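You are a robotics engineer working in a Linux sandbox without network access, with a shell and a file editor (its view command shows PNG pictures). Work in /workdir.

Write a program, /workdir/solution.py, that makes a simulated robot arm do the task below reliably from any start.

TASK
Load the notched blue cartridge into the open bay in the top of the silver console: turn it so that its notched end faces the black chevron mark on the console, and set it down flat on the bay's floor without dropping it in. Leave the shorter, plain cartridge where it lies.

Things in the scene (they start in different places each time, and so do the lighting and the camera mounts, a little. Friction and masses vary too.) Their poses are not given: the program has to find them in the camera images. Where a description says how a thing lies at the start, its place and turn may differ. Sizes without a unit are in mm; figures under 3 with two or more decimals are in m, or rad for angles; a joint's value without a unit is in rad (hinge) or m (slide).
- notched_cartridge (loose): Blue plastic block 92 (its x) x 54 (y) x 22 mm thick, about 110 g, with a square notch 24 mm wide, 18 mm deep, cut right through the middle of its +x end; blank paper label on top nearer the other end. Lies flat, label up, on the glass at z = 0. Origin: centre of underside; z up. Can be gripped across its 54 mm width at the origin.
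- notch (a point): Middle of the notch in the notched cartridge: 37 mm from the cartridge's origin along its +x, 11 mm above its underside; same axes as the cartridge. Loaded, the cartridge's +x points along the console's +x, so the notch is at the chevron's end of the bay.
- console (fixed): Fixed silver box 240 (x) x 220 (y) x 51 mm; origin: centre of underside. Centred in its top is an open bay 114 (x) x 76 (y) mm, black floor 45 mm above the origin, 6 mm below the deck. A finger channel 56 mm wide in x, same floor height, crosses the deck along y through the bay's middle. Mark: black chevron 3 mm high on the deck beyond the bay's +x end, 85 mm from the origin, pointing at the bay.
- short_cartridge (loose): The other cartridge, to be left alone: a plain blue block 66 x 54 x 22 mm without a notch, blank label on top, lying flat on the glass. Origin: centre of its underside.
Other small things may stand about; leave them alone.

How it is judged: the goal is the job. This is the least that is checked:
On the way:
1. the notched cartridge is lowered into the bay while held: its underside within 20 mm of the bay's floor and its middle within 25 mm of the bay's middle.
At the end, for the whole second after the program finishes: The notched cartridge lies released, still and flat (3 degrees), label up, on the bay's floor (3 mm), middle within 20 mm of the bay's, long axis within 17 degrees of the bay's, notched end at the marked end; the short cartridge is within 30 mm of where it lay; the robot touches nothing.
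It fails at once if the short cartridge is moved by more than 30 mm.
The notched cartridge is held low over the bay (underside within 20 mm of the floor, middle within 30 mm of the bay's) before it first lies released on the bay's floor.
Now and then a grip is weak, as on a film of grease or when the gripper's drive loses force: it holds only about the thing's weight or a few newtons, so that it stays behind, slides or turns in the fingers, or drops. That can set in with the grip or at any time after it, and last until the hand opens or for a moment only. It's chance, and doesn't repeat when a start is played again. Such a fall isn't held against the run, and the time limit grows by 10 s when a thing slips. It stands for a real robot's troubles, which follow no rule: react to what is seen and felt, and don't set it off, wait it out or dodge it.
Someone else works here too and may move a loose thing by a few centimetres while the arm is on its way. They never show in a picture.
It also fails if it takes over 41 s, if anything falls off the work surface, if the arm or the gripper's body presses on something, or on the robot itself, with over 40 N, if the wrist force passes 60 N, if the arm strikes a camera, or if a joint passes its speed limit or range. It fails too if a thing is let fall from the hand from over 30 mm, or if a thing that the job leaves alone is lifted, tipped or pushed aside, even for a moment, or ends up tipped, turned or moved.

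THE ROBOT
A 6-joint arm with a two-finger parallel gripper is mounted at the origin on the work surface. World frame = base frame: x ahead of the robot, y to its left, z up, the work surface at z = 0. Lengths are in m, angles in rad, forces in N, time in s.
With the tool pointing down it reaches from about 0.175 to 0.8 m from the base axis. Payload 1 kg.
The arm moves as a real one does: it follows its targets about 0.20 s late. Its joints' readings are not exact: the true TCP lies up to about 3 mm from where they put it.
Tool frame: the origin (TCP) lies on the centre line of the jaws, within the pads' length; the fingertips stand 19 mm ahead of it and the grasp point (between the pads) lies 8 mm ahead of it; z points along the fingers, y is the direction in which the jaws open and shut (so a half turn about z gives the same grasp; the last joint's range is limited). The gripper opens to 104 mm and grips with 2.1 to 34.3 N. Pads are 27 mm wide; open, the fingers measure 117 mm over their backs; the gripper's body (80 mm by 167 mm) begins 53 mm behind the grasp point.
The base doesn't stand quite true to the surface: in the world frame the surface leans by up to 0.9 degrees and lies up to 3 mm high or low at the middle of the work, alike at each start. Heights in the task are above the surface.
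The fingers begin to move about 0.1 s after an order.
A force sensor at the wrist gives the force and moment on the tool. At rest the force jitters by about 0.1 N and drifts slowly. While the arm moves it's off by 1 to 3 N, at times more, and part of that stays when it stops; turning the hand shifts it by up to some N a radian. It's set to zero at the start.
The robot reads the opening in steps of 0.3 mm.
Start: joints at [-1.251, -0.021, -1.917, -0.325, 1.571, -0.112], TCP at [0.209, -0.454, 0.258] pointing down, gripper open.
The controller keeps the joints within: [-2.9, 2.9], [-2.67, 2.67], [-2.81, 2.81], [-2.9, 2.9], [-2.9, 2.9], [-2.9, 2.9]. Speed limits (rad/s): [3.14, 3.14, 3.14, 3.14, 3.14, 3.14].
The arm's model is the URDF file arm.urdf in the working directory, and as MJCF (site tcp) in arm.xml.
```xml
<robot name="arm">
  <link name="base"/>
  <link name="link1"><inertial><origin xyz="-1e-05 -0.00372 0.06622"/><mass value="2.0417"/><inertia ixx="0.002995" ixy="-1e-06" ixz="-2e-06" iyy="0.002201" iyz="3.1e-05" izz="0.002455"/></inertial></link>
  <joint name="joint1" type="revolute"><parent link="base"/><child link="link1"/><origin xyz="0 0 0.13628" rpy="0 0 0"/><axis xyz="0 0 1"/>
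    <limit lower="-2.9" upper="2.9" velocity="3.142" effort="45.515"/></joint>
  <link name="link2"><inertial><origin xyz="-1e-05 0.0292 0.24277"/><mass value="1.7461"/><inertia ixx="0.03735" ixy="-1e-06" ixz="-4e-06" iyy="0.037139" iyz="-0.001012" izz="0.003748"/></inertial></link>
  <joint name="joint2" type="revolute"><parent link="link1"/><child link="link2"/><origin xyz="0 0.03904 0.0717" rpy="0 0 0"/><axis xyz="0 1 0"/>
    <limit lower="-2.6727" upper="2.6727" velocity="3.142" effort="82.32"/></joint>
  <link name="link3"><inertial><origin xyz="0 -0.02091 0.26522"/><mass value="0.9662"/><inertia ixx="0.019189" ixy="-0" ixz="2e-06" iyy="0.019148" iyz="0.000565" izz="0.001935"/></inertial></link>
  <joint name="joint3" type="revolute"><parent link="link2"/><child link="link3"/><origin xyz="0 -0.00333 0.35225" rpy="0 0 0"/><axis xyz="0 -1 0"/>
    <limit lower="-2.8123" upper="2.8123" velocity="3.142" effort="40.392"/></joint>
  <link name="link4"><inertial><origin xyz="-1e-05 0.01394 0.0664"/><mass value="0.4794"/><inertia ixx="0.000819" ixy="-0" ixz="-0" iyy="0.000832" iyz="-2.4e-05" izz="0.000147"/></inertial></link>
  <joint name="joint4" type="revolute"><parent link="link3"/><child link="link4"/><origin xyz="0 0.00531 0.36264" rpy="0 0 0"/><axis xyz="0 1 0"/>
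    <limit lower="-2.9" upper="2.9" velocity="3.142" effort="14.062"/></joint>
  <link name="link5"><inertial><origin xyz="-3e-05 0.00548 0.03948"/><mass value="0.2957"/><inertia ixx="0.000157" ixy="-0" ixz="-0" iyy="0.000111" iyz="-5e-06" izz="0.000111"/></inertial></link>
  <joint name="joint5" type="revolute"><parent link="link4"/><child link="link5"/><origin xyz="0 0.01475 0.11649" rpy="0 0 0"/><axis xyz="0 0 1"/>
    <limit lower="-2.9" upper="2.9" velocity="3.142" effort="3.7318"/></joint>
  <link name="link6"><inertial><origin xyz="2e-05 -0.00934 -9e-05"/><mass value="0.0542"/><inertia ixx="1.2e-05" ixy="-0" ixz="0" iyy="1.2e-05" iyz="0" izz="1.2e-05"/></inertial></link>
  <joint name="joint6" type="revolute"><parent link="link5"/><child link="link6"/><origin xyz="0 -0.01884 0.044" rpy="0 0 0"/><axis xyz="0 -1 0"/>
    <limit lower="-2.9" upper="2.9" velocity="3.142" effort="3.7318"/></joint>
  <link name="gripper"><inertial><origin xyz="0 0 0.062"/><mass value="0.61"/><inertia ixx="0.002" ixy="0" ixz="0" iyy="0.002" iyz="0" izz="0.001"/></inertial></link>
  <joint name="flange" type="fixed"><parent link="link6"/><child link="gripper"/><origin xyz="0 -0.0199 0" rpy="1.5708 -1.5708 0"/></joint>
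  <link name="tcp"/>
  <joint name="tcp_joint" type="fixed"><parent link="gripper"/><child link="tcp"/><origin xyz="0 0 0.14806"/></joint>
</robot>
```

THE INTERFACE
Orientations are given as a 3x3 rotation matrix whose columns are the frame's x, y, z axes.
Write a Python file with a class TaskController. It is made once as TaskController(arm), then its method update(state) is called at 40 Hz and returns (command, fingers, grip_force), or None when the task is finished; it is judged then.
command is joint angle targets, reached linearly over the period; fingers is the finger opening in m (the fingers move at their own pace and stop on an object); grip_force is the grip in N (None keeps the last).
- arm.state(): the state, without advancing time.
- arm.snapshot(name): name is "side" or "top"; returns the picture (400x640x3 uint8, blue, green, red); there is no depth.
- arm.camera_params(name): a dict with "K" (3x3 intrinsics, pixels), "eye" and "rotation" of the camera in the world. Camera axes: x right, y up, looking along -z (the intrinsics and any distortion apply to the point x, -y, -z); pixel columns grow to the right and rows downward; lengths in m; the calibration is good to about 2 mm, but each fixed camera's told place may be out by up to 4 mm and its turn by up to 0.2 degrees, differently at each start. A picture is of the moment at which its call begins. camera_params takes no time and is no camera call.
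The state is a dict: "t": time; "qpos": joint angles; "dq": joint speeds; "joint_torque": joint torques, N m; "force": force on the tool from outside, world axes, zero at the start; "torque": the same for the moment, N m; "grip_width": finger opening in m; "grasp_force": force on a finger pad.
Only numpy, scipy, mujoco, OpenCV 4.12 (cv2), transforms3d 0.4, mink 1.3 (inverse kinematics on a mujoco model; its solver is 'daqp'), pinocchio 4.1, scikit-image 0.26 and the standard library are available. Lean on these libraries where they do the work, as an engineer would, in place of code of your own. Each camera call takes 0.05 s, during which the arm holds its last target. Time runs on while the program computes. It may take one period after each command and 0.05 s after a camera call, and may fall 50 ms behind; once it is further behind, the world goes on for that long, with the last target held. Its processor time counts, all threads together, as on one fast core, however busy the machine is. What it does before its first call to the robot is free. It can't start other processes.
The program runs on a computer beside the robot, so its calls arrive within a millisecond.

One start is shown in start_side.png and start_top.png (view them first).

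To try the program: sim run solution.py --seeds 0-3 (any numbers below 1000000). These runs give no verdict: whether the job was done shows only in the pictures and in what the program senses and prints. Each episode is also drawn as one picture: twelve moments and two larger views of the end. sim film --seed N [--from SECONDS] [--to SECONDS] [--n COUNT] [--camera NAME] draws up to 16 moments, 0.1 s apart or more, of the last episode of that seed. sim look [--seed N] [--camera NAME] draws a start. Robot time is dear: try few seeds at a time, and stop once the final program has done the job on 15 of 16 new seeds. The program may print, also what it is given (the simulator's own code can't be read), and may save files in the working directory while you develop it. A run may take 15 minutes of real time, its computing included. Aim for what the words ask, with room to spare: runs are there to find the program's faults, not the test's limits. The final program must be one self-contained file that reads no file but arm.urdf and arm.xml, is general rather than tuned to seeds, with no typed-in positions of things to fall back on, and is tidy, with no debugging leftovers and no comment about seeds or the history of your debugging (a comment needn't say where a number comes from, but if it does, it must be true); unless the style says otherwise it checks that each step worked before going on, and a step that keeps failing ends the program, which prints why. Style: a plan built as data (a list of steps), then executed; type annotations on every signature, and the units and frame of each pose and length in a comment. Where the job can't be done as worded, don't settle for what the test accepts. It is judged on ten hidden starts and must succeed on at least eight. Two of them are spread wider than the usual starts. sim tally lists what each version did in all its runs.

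```bash
cd /workdir; ls -la; cat arm.xml; sim --help; nproc
```

View /workdir/start_side.png

View /workdir/start_top.png

```text
total 744
drwxr-xr-x  3 agent agent   4096 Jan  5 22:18 .
drwxr-xr-x 23 root  root    4096 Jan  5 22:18 ..
-rw-r--r--  1 agent agent   3043 Jan  1  1970 arm.urdf
-rw-r--r--  1 agent agent   2084 Jan  1  1970 arm.xml
drwxr-xr-x  2 agent agent   4096 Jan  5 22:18 pics
-rw-r--r--  1 agent agent 374373 Jan  1  1970 start_side.png
-rw-r--r--  1 agent agent 360811 Jan  1  1970 start_top.png
<mujoco model="arm">
  <compiler angle="radian" eulerseq="XYZ"/>
  <worldbody>
    <body name="link1" pos="0 0 0.13628" euler="0 0 0">
      <joint name="joint1" axis="0 0 1" range="-2.9 2.9" armature="0.184"/>
      <inertial pos="-1e-05 -0.00372 0.06622" mass="2.0417" fullinertia="0.002995 0.002201 0.002455 -1e-06 -2e-06 3.1e-05"/>
      <body name="link2" pos="0 0.03904 0.0717" euler="0 0 0">
        <joint name="joint2" axis="0 1 0" range="-2.6727 2.6727" armature="0.3"/>
        <inertial pos="-1e-05 0.0292 0.24277" mass="1.7461" fullinertia="0.03735 0.037139 0.003748 -1e-06 -4e-06 -0.001012"/>
        <body name="link3" pos="0 -0.00333 0.35225" euler="0 0 0">
          <joint name="joint3" axis="0 -1 0" range="-2.8123 2.8123" armature="0.105"/>
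          <inertial pos="0 -0.02091 0.26522" mass="0.9662" fullinertia="0.019189 0.019148 0.001935 -0 2e-06 0.000565"/>
          <body name="link4" pos="0 0.00531 0.36264" euler="0 0 0">
            <joint name="joint4" axis="0 1 0" range="-2.9 2.9" armature="0.0207"/>
            <inertial pos="-1e-05 0.01394 0.0664" mass="0.4794" fullinertia="0.000819 0.000832 0.000147 -0 -0 -2.4e-05"/>
            <body name="link5" pos="0 0.01475 0.11649" euler="0 0 0">
              <joint name="joint5" axis="0 0 1" range="-2.9 2.9" armature="0.00583"/>
              <inertial pos="-3e-05 0.00548 0.03948" mass="0.2957" fullinertia="0.000157 0.000111 0.000111 -0 -0 -5e-06"/>
              <body name="link6" pos="0 -0.01884 0.044" euler="0 0 0">
                <joint name="joint6" axis="0 -1 0" range="-2.9 2.9" armature="0.00248"/>
                <inertial pos="2e-05 -0.00934 -9e-05" mass="0.0542" fullinertia="1.2e-05 1.2e-05 1.2e-05 -0 0 0"/>
                <body name="gripper" pos="0 -0.0199 0" euler="1.5708 -1.5708 0">
                  <inertial pos="0 0 0.062" mass="0.61" diaginertia="0.002 0.002 0.001"/>
                  <site name="tcp" pos="0 0 0.14806"/>
                </body>
              </body>
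            </body>
          </body>
        </body>
      </body>
    </body>
  </worldbody>
</mujoco>usage: sim [-h] {run,look,film,tally} ...

positional arguments:
  {run,look,film,tally}

options:
  -h, --help            show this help message and exit
4
```

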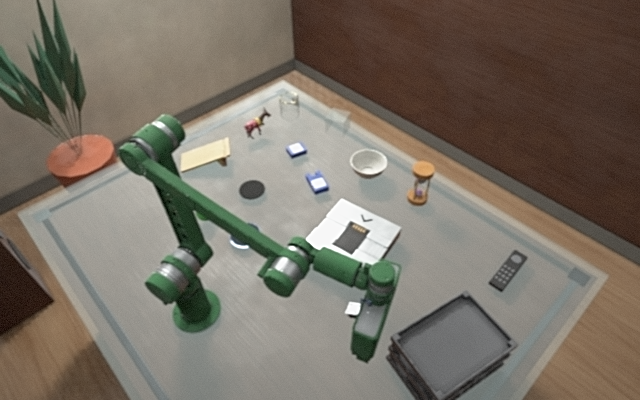

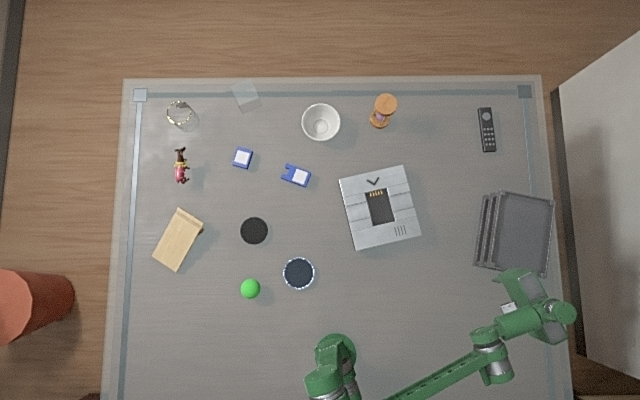

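```bash
cd /workdir; sim run --help; sim look --help; sim film --help; mkdir -p data; cat > grab.py <<'E'
import numpy as np, cv2, pickle, glob, time
class TaskController:
    def __init__(s, arm): s.arm=arm
    def update(s, st):
        d={n:dict(p=s.arm.camera_params(n), im=[s.arm.snapshot(n) for _ in range(3)]) for n in ("top","side")}
        print(st); print({n:d[n]['p'] for n in d})
        pickle.dump(d,open(f"data/g{time.time_ns()}.pkl","wb"))
        return None
E
sim run grab.py --seeds 0-3; ls data pics
```

```text
usage: sim run [-h] [--seeds SEEDS] [--film] program

positional arguments:
  program

options:
  -h, --help     show this help message and exit
  --seeds SEEDS
  --film
usage: sim look [-h] [--seed SEED] [--camera CAMERA]

options:
  -h, --help       show this help message and exit
  --seed SEED
  --camera CAMERA
usage: sim film [-h] [--seed SEED] [--from START] [--to STOP] [--n N]
                [--camera CAMERA]

options:
  -h, --help       show this help message and exit
  --seed SEED
  --from START
  --to STOP
  --n N
  --camera CAMERA
seed 0: ran (1.6 s)
  peaks (forces smoothed over 0.04 s; joint_speed as a share of its limit): {'wrist_N': 0.01, 'joint_speed': 0.0}
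  printed:
    {'t': 0.0, 'qpos': array([-1.25292986, -0.02056438, -1.92027026, -0.32022777,  1.56907536,
           -0.11194693]), 'dq': array([ 7.31942963e-04, -6.52427313e-04, -1.63885276e-03, -7.45424799e-04,
            8.03787968e-05, -2.40596925e-06]), 'joint_torque': array([ 1.09308740e-01, -1.04919982e+01,  9.10227938e+00, -1.80887007e+00,
            2.30836417e-02,  1.78256435e-03]), 'force': array([0., 0., 0.]), 'torque': array([-5.65933526e-05, -7.96286552e-04,  4.81682016e-04]), 'grasp_force': 0.0, 'grip_width': 0.103896}
    {'top': {'K': array([[378.95378216,   0.        , 319.68348729],
           [  0.        , 378.95378216, 192.74991606],
           [  0.        ,   0.        ,   1.        ]]), 'eye': array([0.33291636, 0.02759596, 1.28882819]), 'rotation': array([[-0.00586933,  0.98843634, -0.15152275],
           [-0.99998073, -0.00549544,  0.00288616],
           [ 0.0020201 ,  0.15153677,  0.98844956]])}, 'side': {'K': array([[432.57425698,   0.        , 316.86939498],
           [  0.        , 432.57425698, 195.48493453],
           [  0.        ,   0.        ,   1.        ]]), 'eye': array([-0.11883921, -0.68442234,  1.10757135]), 'rotation': array([[ 0.73875503,  0.50188957, -0.44983093],
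           [-0.67397276,  0.54882603, -0.49452069],
           [-0.00131586,  0.66850344,  0.74370789]])}}
seed 1: ran (1.6 s)
  peaks (forces smoothed over 0.04 s; joint_speed as a share of its limit): {'wrist_N': 0.01, 'joint_speed': 0.0}
  printed:
    {'t': 0.0, 'qpos': array([-1.25292349, -0.02055854, -1.92027915, -0.32023411,  1.56907716,
           -0.11193008]), 'dq': array([ 6.05964138e-05, -1.79174817e-04, -1.49566611e-03, -3.81781986e-04,
            1.94852669e-03,  8.44679203e-04]), 'joint_torque': array([ 1.10226255e-01, -1.04975464e+01,  9.10437347e+00, -1.80824173e+00,
            2.77590937e-02,  4.03022506e-03]), 'force': array([0., 0., 0.]), 'torque': array([0.00922941, 0.00615259, 0.00347774]), 'grasp_force': 0.0, 'grip_width': 0.103896}
    {'top': {'K': array([[378.95378216,   0.        , 319.68348729],
           [  0.        , 378.95378216, 192.74991606],
           [  0.        ,   0.        ,   1.        ]]), 'eye': array([0.31813324, 0.03742194, 1.3116355 ]), 'rotation': array([[-2.00075472e-02,  9.87076690e-01, -1.58994676e-01],
           [-9.99796195e-01, -2.01816179e-02,  5.19923008e-04],
           [-2.69556591e-03,  1.58972674e-01,  9.87279303e-01]])}, 'side': {'K': array([[432.57425698,   0.        , 316.86939498],
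           [  0.        , 432.57425698, 195.48493453],
           [  0.        ,   0.        ,   1.        ]]), 'eye': array([-0.11917277, -0.66988029,  1.12174849]), 'rotation': array([[ 0.72020829,  0.53199971, -0.4452823 ],
           [-0.69329093,  0.52836584, -0.49007879],
           [-0.02544981,  0.66166899,  0.74936404]])}}
seed 2: ran (1.6 s)
  peaks (forces smoothed over 0.04 s; joint_speed as a share of its limit): {'wrist_N': 0.01, 'joint_speed': 0.0}
  printed:
    {'t': 0.0, 'qpos': array([-1.25291491, -0.02055832, -1.92027505, -0.32022836,  1.56907023,
           -0.11192497]), 'dq': array([-6.04685527e-05, -7.85307366e-04, -4.92851061e-05,  8.89768545e-06,
            1.47811867e-03, -7.16256574e-04]), 'joint_torque': array([ 1.09323940e-01, -1.05012759e+01,  9.10211404e+00, -1.80895442e+00,
            2.34675590e-02, -2.95760916e-03]), 'force': array([0., 0., 0.]), 'torque': array([-0.00014168,  0.00134083,  0.00101111]), 'grasp_force': 0.0, 'grip_width': 0.103896}
    {'top': {'K': array([[378.95378216,   0.        , 319.68348729],
           [  0.        , 378.95378216, 192.74991606],
           [  0.        ,   0.        ,   1.        ]]), 'eye': array([0.32784246, 0.05533482, 1.31459745]), 'rotation': array([[ 0.01504017,  0.98787727, -0.15450659],
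           [-0.99955637,  0.01882743,  0.02307792],
           [ 0.02570711,  0.15409095,  0.98772219]])}, 'side': {'K': array([[432.57425698,   0.        , 316.86939498],
           [  0.        , 432.57425698, 195.48493453],
           [  0.        ,   0.        ,   1.        ]]), 'eye': array([-0.12321757, -0.66717322,  1.14319606]), 'rotation': array([[ 7.21348055e-01,  5.23240941e-01, -4.53735497e-01],
           [-6.92572668e-01,  5.45252404e-01, -4.72274194e-01],
           [ 2.87176991e-04,  6.54918875e-01,  7.55699136e-01]])}}
seed 3: ran (1.6 s)
  peaks (forces smoothed over 0.04 s; joint_speed as a share of its limit): {'wrist_N': 0.01, 'joint_speed': 0.0}
  printed:
    {'t': 0.0, 'qpos': array([-1.25292109, -0.02055947, -1.92028141, -0.32022909,  1.56908573,
           -0.11193344]), 'dq': array([-0.00022035,  0.00013475, -0.0005604 ,  0.00020215,  0.00069808,
           -0.00048827]), 'joint_torque': array([ 1.05782705e-01, -1.05075420e+01,  9.10116084e+00, -1.80420762e+00,
            2.54641385e-02, -5.16606656e-04]), 'force': array([0., 0., 0.]), 'torque': array([-0.00726581,  0.00113803,  0.00553891]), 'grasp_force': 0.0, 'grip_width': 0.103896}
    {'top': {'K': array([[378.95378216,   0.        , 319.68348729],
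           [  0.        , 378.95378216, 192.74991606],
           [  0.        ,   0.        ,   1.        ]]), 'eye': array([0.34111875, 0.03841253, 1.31579037]), 'rotation': array([[ 0.02306367,  0.99153813, -0.12775059],
           [-0.99971138,  0.02201459, -0.00961806],
           [-0.0067243 ,  0.12793555,  0.99175969]])}, 'side': {'K': array([[432.57425698,   0.        , 316.86939498],
           [  0.        , 432.57425698, 195.48493453],
           [  0.        ,   0.        ,   1.        ]]), 'eye': array([-0.13924966, -0.66248528,  1.10753934]), 'rotation': array([[ 0.72376035,  0.51352604, -0.46093595],
           [-0.6900497 ,  0.54009802, -0.48179409],
           [ 0.00153678,  0.66677218,  0.74526002]])}}
4 run
data:
g1799187545126912155.pkl
g1799187545160338004.pkl
g1799187545221832646.pkl
g1799187545371097839.pkl

pics:
```

```bash
cd /workdir; for s in 4 5 6 7 8 9; do sim look --seed $s; done; ls pics; cat > v.py <<'E'
import pickle,glob,cv2,numpy as np
D=[pickle.load(open(f,'rb')) for f in sorted(glob.glob('data/g*.pkl'))]
cv2.imwrite('m.png',np.vstack([np.hstack([d['top']['im'][0],d['side']['im'][0]]) for d in D[:4]]))
cv2.imwrite('z.png',np.vstack([np.hstack([cv2.resize(d['top']['im'][0][110:290,190:470],None,fx=3.4,fy=3.4,interpolation=cv2.INTER_CUBIC) for d in D[i:i+2]]) for i in (0,2)]))
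print([np.std(d['top']['im'][0].astype(float)-d['top']['im'][1]) for d in D])
E
python3 v.py
```

View /workdir/m.png

View /workdir/z.png

```text
picture: /workdir/pics/look_1.png
picture: /workdir/pics/look_2.png
picture: /workdir/pics/look_3.png
picture: /workdir/pics/look_4.png
picture: /workdir/pics/look_5.png
picture: /workdir/pics/look_6.png
look_1.png
look_2.png
look_3.png
look_4.png
look_5.png
look_6.png
[np.float64(4.007948778787515), np.float64(3.968392480178141), np.float64(4.462178982930801), np.float64(3.8821421281397193)]
```

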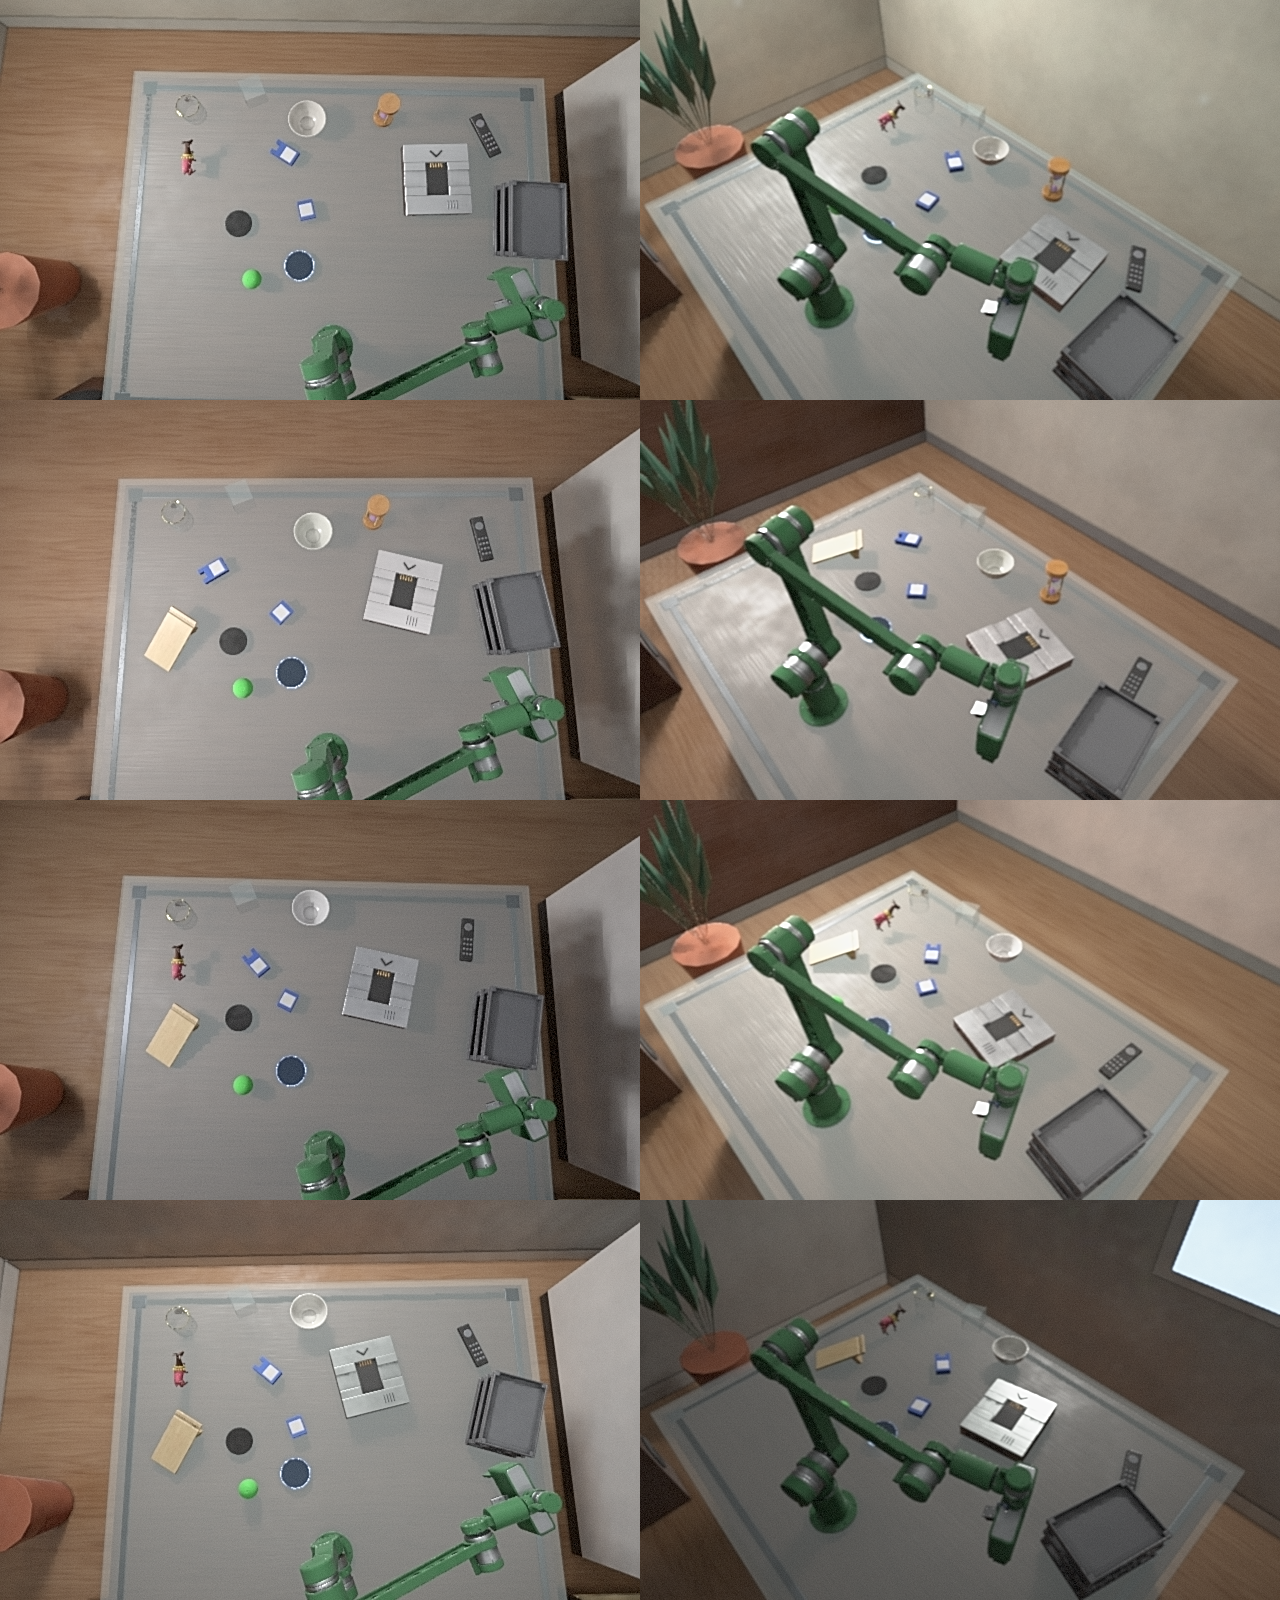

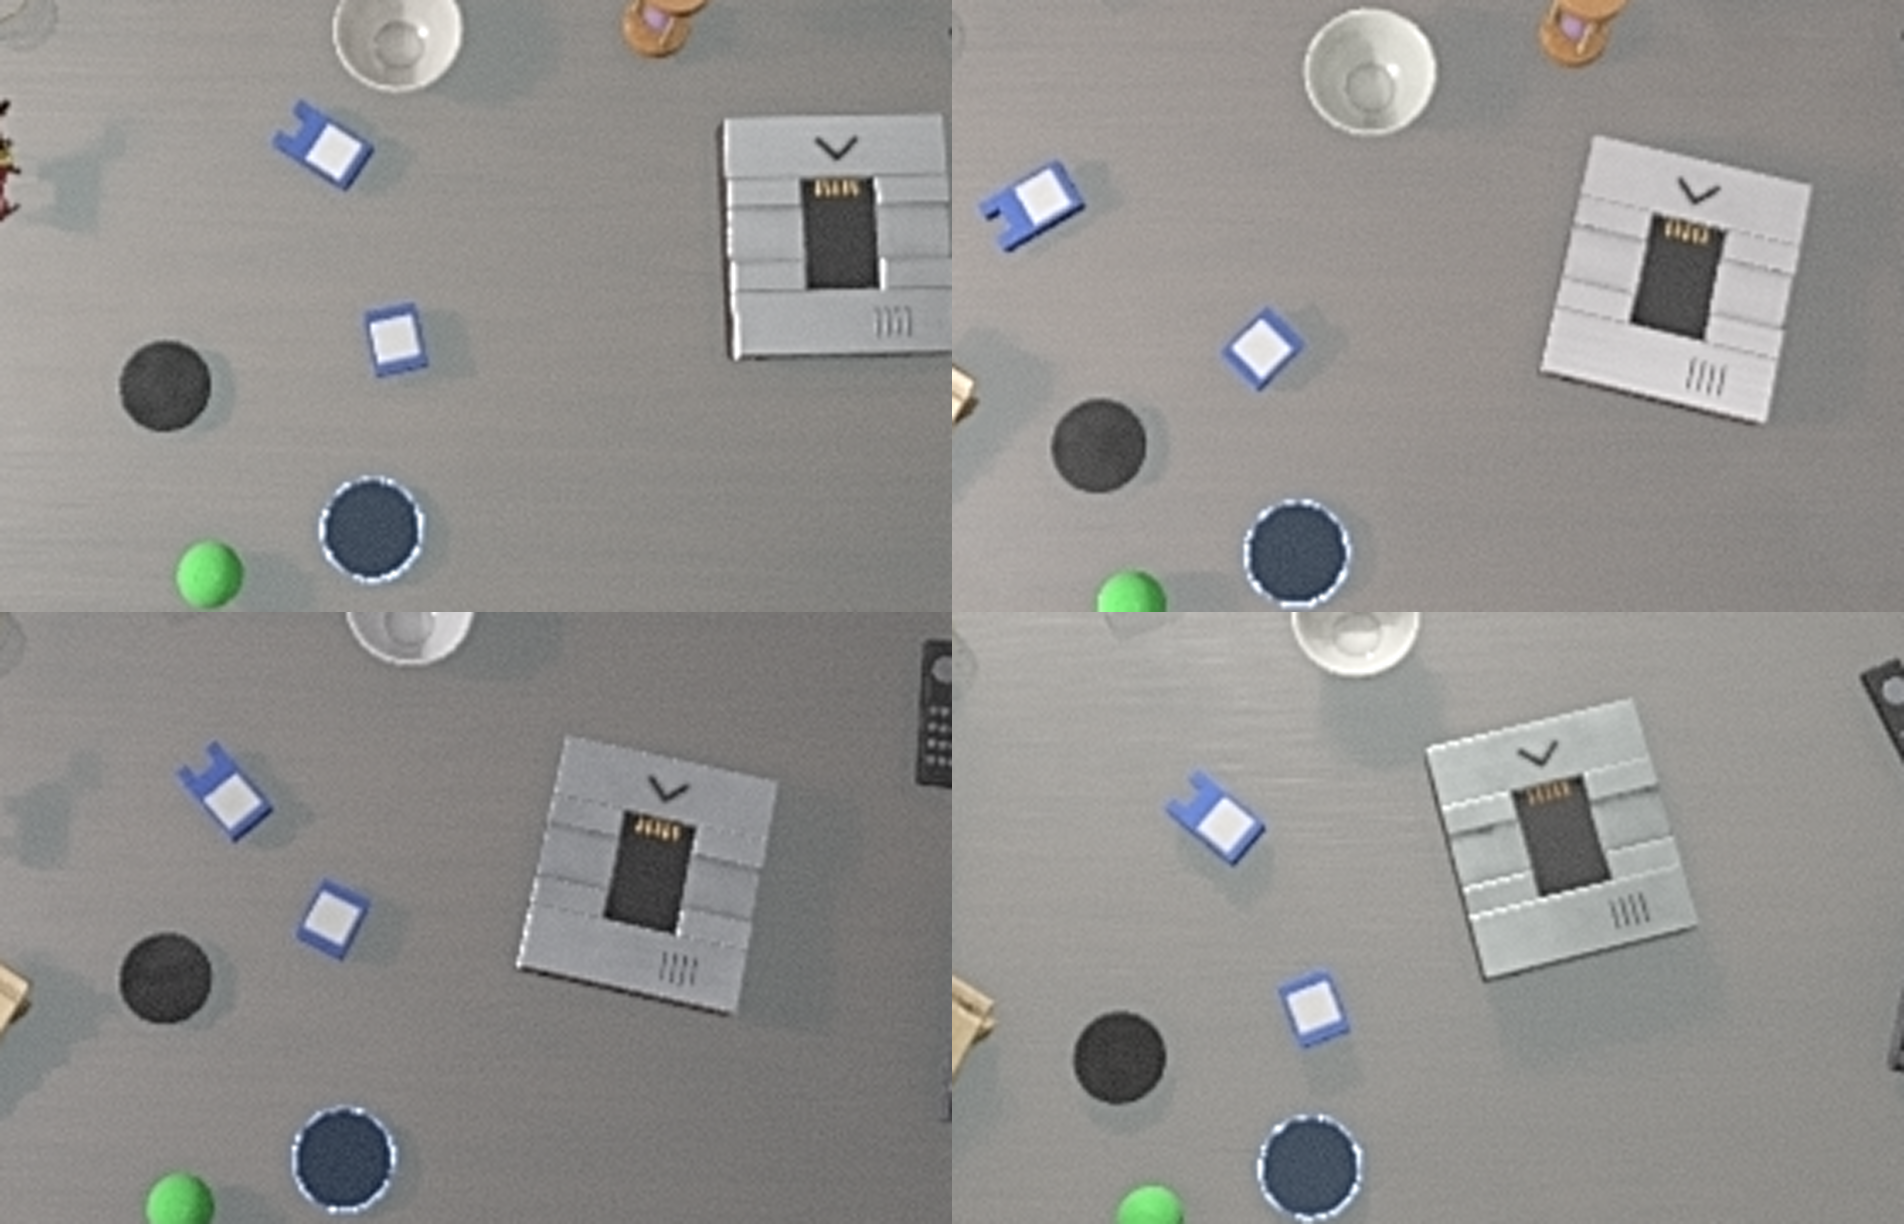

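```bash
cd /workdir; for s in 10 11 12 13 14 15; do sim look --seed $s --camera top; done; python3 -c "
import cv2,numpy as np
I=[cv2.imread(f'pics/look_{i}.png') for i in range(1,13)];print([i.shape for i in I])
"; for s in 4 5 6 7 8 9; do sim look --seed $s --camera top; done; python3 -c "
import cv2,numpy as np
I=[cv2.resize(cv2.imread(f'pics/look_{i}.png'),(640,400)) for i in range(7,19)]
cv2.imwrite('m.png',np.vstack([np.hstack(I[i:i+3]) for i in range(0,12,3)]))"
```

View /workdir/m.png

```text
picture: /workdir/pics/look_7.png
picture: /workdir/pics/look_8.png
picture: /workdir/pics/look_9.png
picture: /workdir/pics/look_10.png
picture: /workdir/pics/look_11.png
picture: /workdir/pics/look_12.png
[(400, 640, 3), (400, 640, 3), (400, 640, 3), (400, 640, 3), (400, 640, 3), (400, 640, 3), (400, 640, 3), (400, 640, 3), (400, 640, 3), (400, 640, 3), (400, 640, 3), (400, 640, 3)]
picture: /workdir/pics/look_13.png
picture: /workdir/pics/look_14.png
picture: /workdir/pics/look_15.png
picture: /workdir/pics/look_16.png
picture: /workdir/pics/look_17.png
picture: /workdir/pics/look_18.png
```

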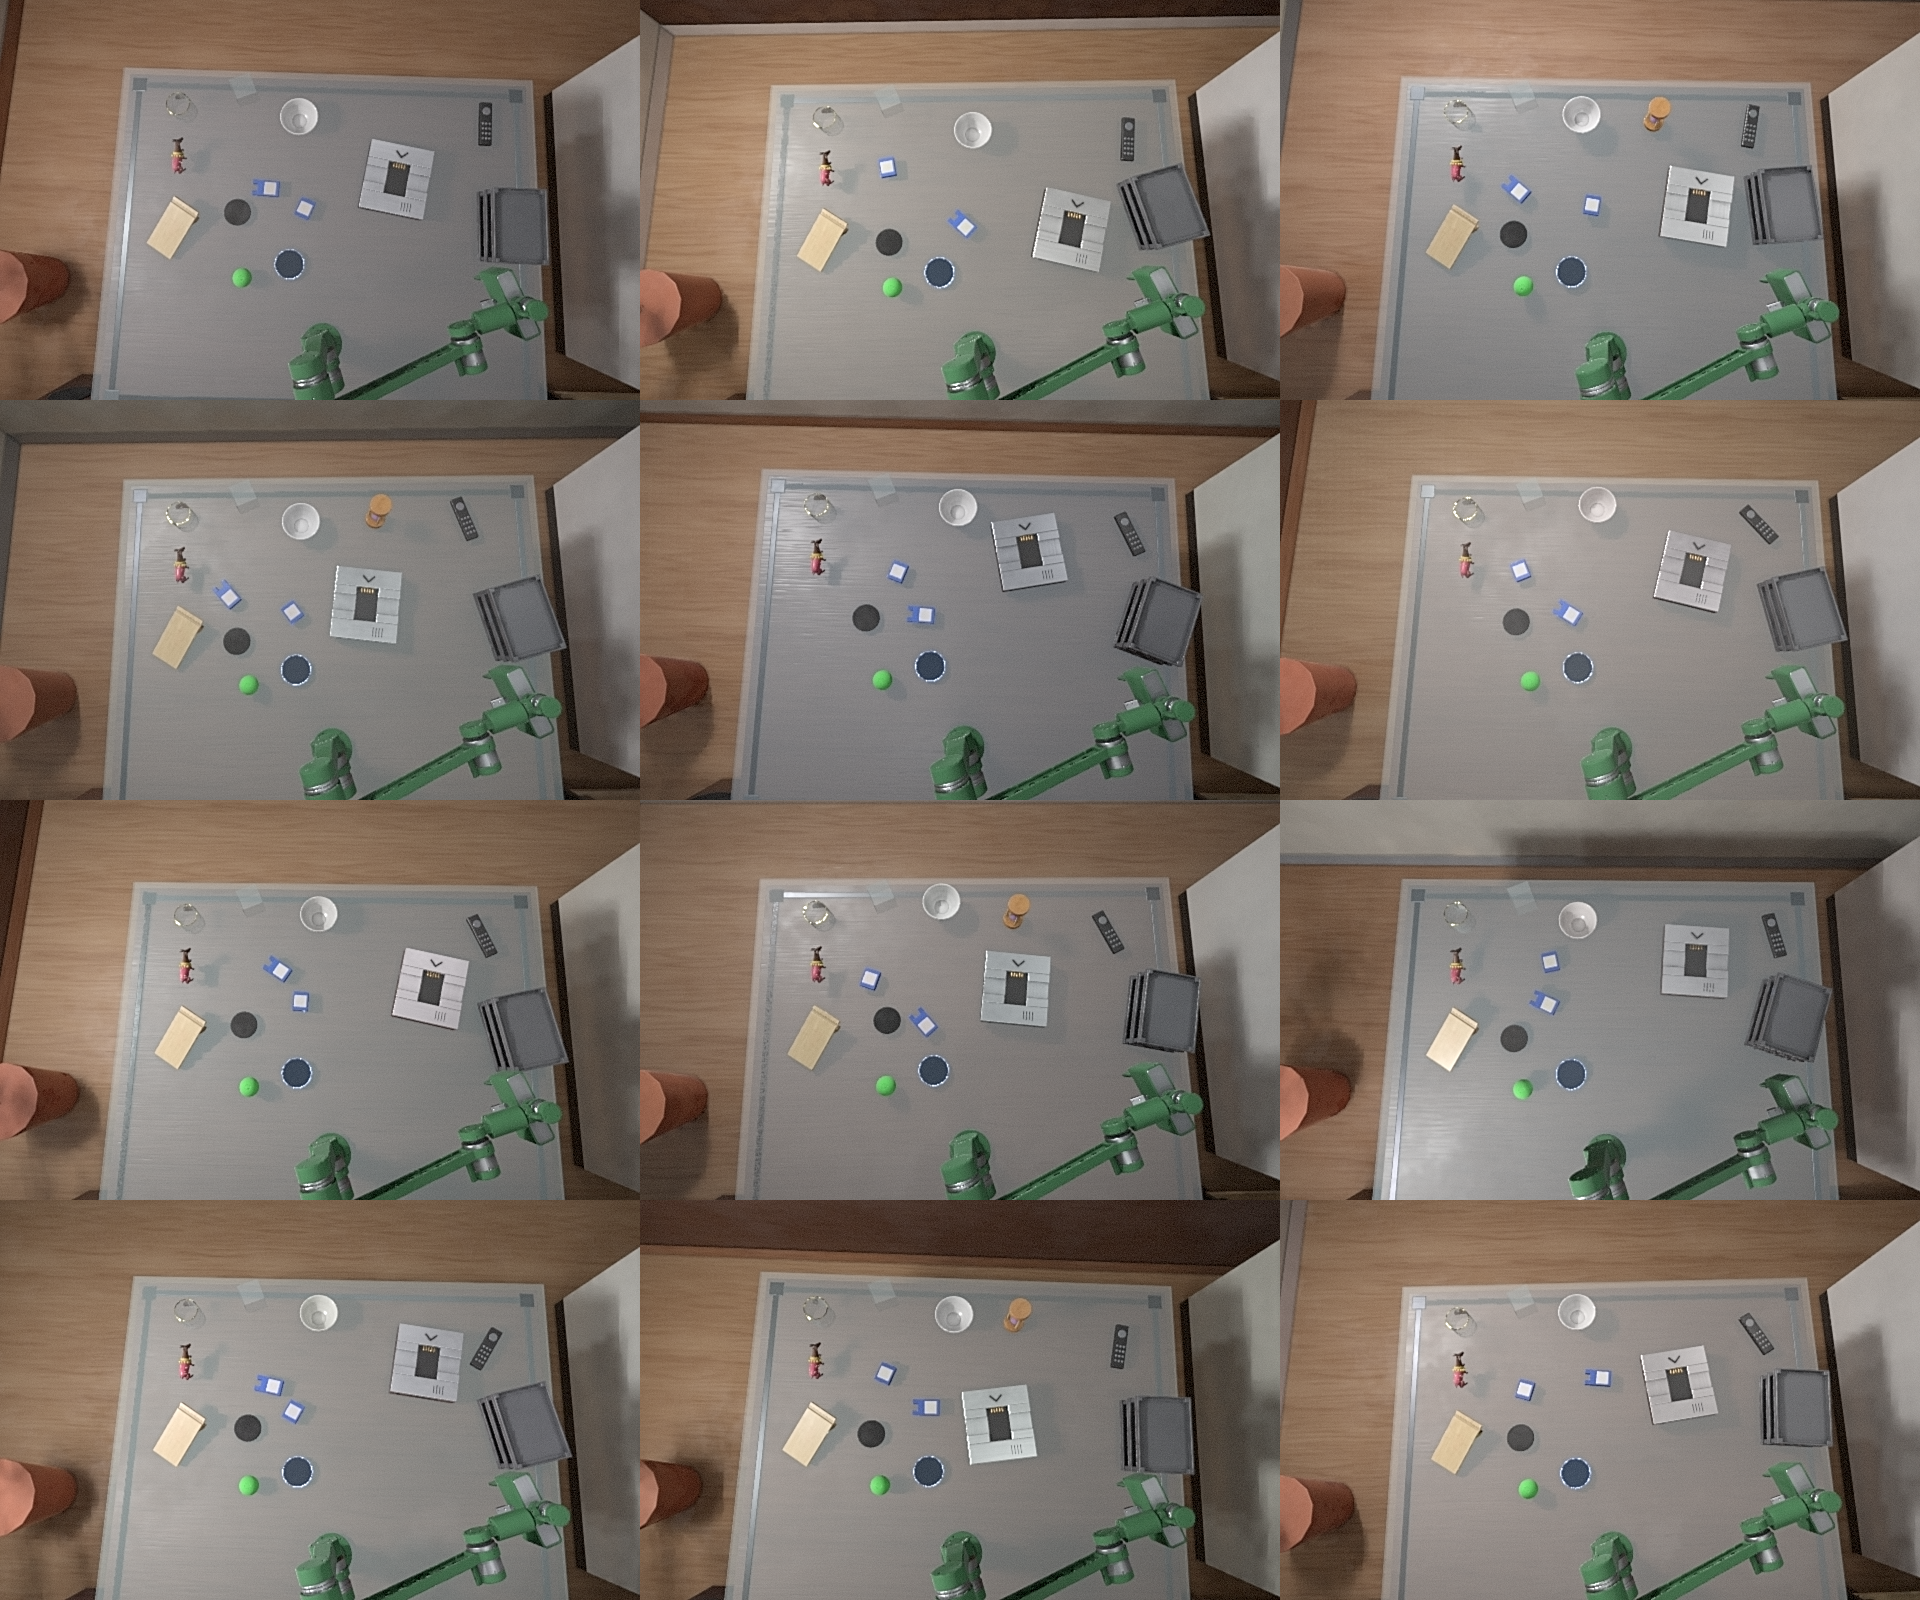

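```bash
cd /workdir; cat > v.py <<'E'
import pickle,glob,cv2,numpy as np
D=[pickle.load(open(f,'rb')) for f in sorted(glob.glob('data/g*.pkl'))]
def P(p): 
    R=np.diag([1,-1,-1])@p['rotation'].T; return p['K']@np.c_[R,-R@p['eye']]
def H(p,z): M=P(p); return np.c_[M[:,:2],M[:,2]*z+M[:,3]]
def rect(im,p,c,yaw,z,half,n=400):
    s=2*half/n;co,si=np.cos(yaw),np.sin(yaw)
    A=np.array([[co,-si,c[0]],[si,co,c[1]],[0,0,1]])@np.array([[s,0,-half],[0,-s,half],[0,0,1]])
    return cv2.warpPerspective(im,H(p,z)@A,(n,n),flags=cv2.WARP_INVERSE_MAP|cv2.INTER_CUBIC)
rows=[]
for d in D:
    im=np.mean(d['top']['im'],0).astype('f4');p=d['top']['p'];sm=np.mean(d['side']['im'],0).astype('f4')
    row=[]
    for m,z,L,W,half in((im[...,0]-im[...,1:].max(2)>25,.022,.092,.054,.0625),(im.mean(2)<90,.048,.114,.076,.125)):
        for c in cv2.findContours(m.astype('u1'),cv2.RETR_LIST,cv2.CHAIN_APPROX_NONE)[0]:
            w=cv2.perspectiveTransform(c.astype('f4'),np.linalg.inv(H(p,z)))
            ce,(a,b),an=cv2.minAreaRect(w*1000)
            if a<b:a,b,an=b,a,an-90
            if abs(a-L*1000)<10 and abs(b-W*1000)<10:
                print(ce,a,b,an);ce=np.array(ce)/1000
                row+=[rect(im,p,ce,np.radians(an),z,half),rect(sm,d['side']['p'],ce,np.radians(an),z,half)]
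    print(row[0][150,150],row[0][150,250],row[1][150,250],row[1][10,10])
    rows.append(np.hstack(row[:4]))
cv2.imwrite('z.png',np.vstack(rows))
E
python3 v.py
```

View /workdir/z.png

```text
(563.506591796875, -344.0685729980469) 109.71188354492188 70.68661499023438 1.8287880420684814
[54.523052 54.66908  54.35177 ] [50.878277 51.288837 51.693745] [57.765194 59.6862   60.24985 ] [139.88478 146.1956  147.8189 ]
(608.14501953125, 387.3834533691406) 95.00234985351562 62.046138763427734 -59.67055702209473
(527.31640625, -253.005859375) 109.90730285644531 71.33503723144531 -13.870613098144531
[204.56906  130.51512  107.052155] [238.57755 234.87727 235.47641] [236.78227 232.66037 234.43965] [169.49864 176.80074 184.25595]
(553.2589721679688, -181.64578247070312) 112.53168487548828 73.19631958007812 -11.942779541015625
[49.661316 48.26846  47.819374] [40.87703  40.305412 41.00422 ] [72.040375 76.11661  80.191635] [184.24582 191.27313 197.18361]
(609.5179443359375, 217.86289978027344) 95.39710998535156 59.080596923828125 49.26570129394531
(577.8253784179688, -131.58761596679688) 108.84321594238281 71.55952453613281 13.142096519470215
[244.44432 233.5942  231.10329] [206.24326 136.02557 110.9059 ] [121.80596  91.00664  81.55028] [103.87756 107.48015 108.50632]
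Traceback (most recent call last):
  File "/workdir/v.py", line 24, in <module>
    cv2.imwrite('z.png',np.vstack(rows))
                        ~~~~~~~~~^^^^^^
ValueError: all the input array dimensions except for the concatenation axis must match exactly, but along dimension 1, the array at index 0 has size 800 and the array at index 1 has size 1600
```

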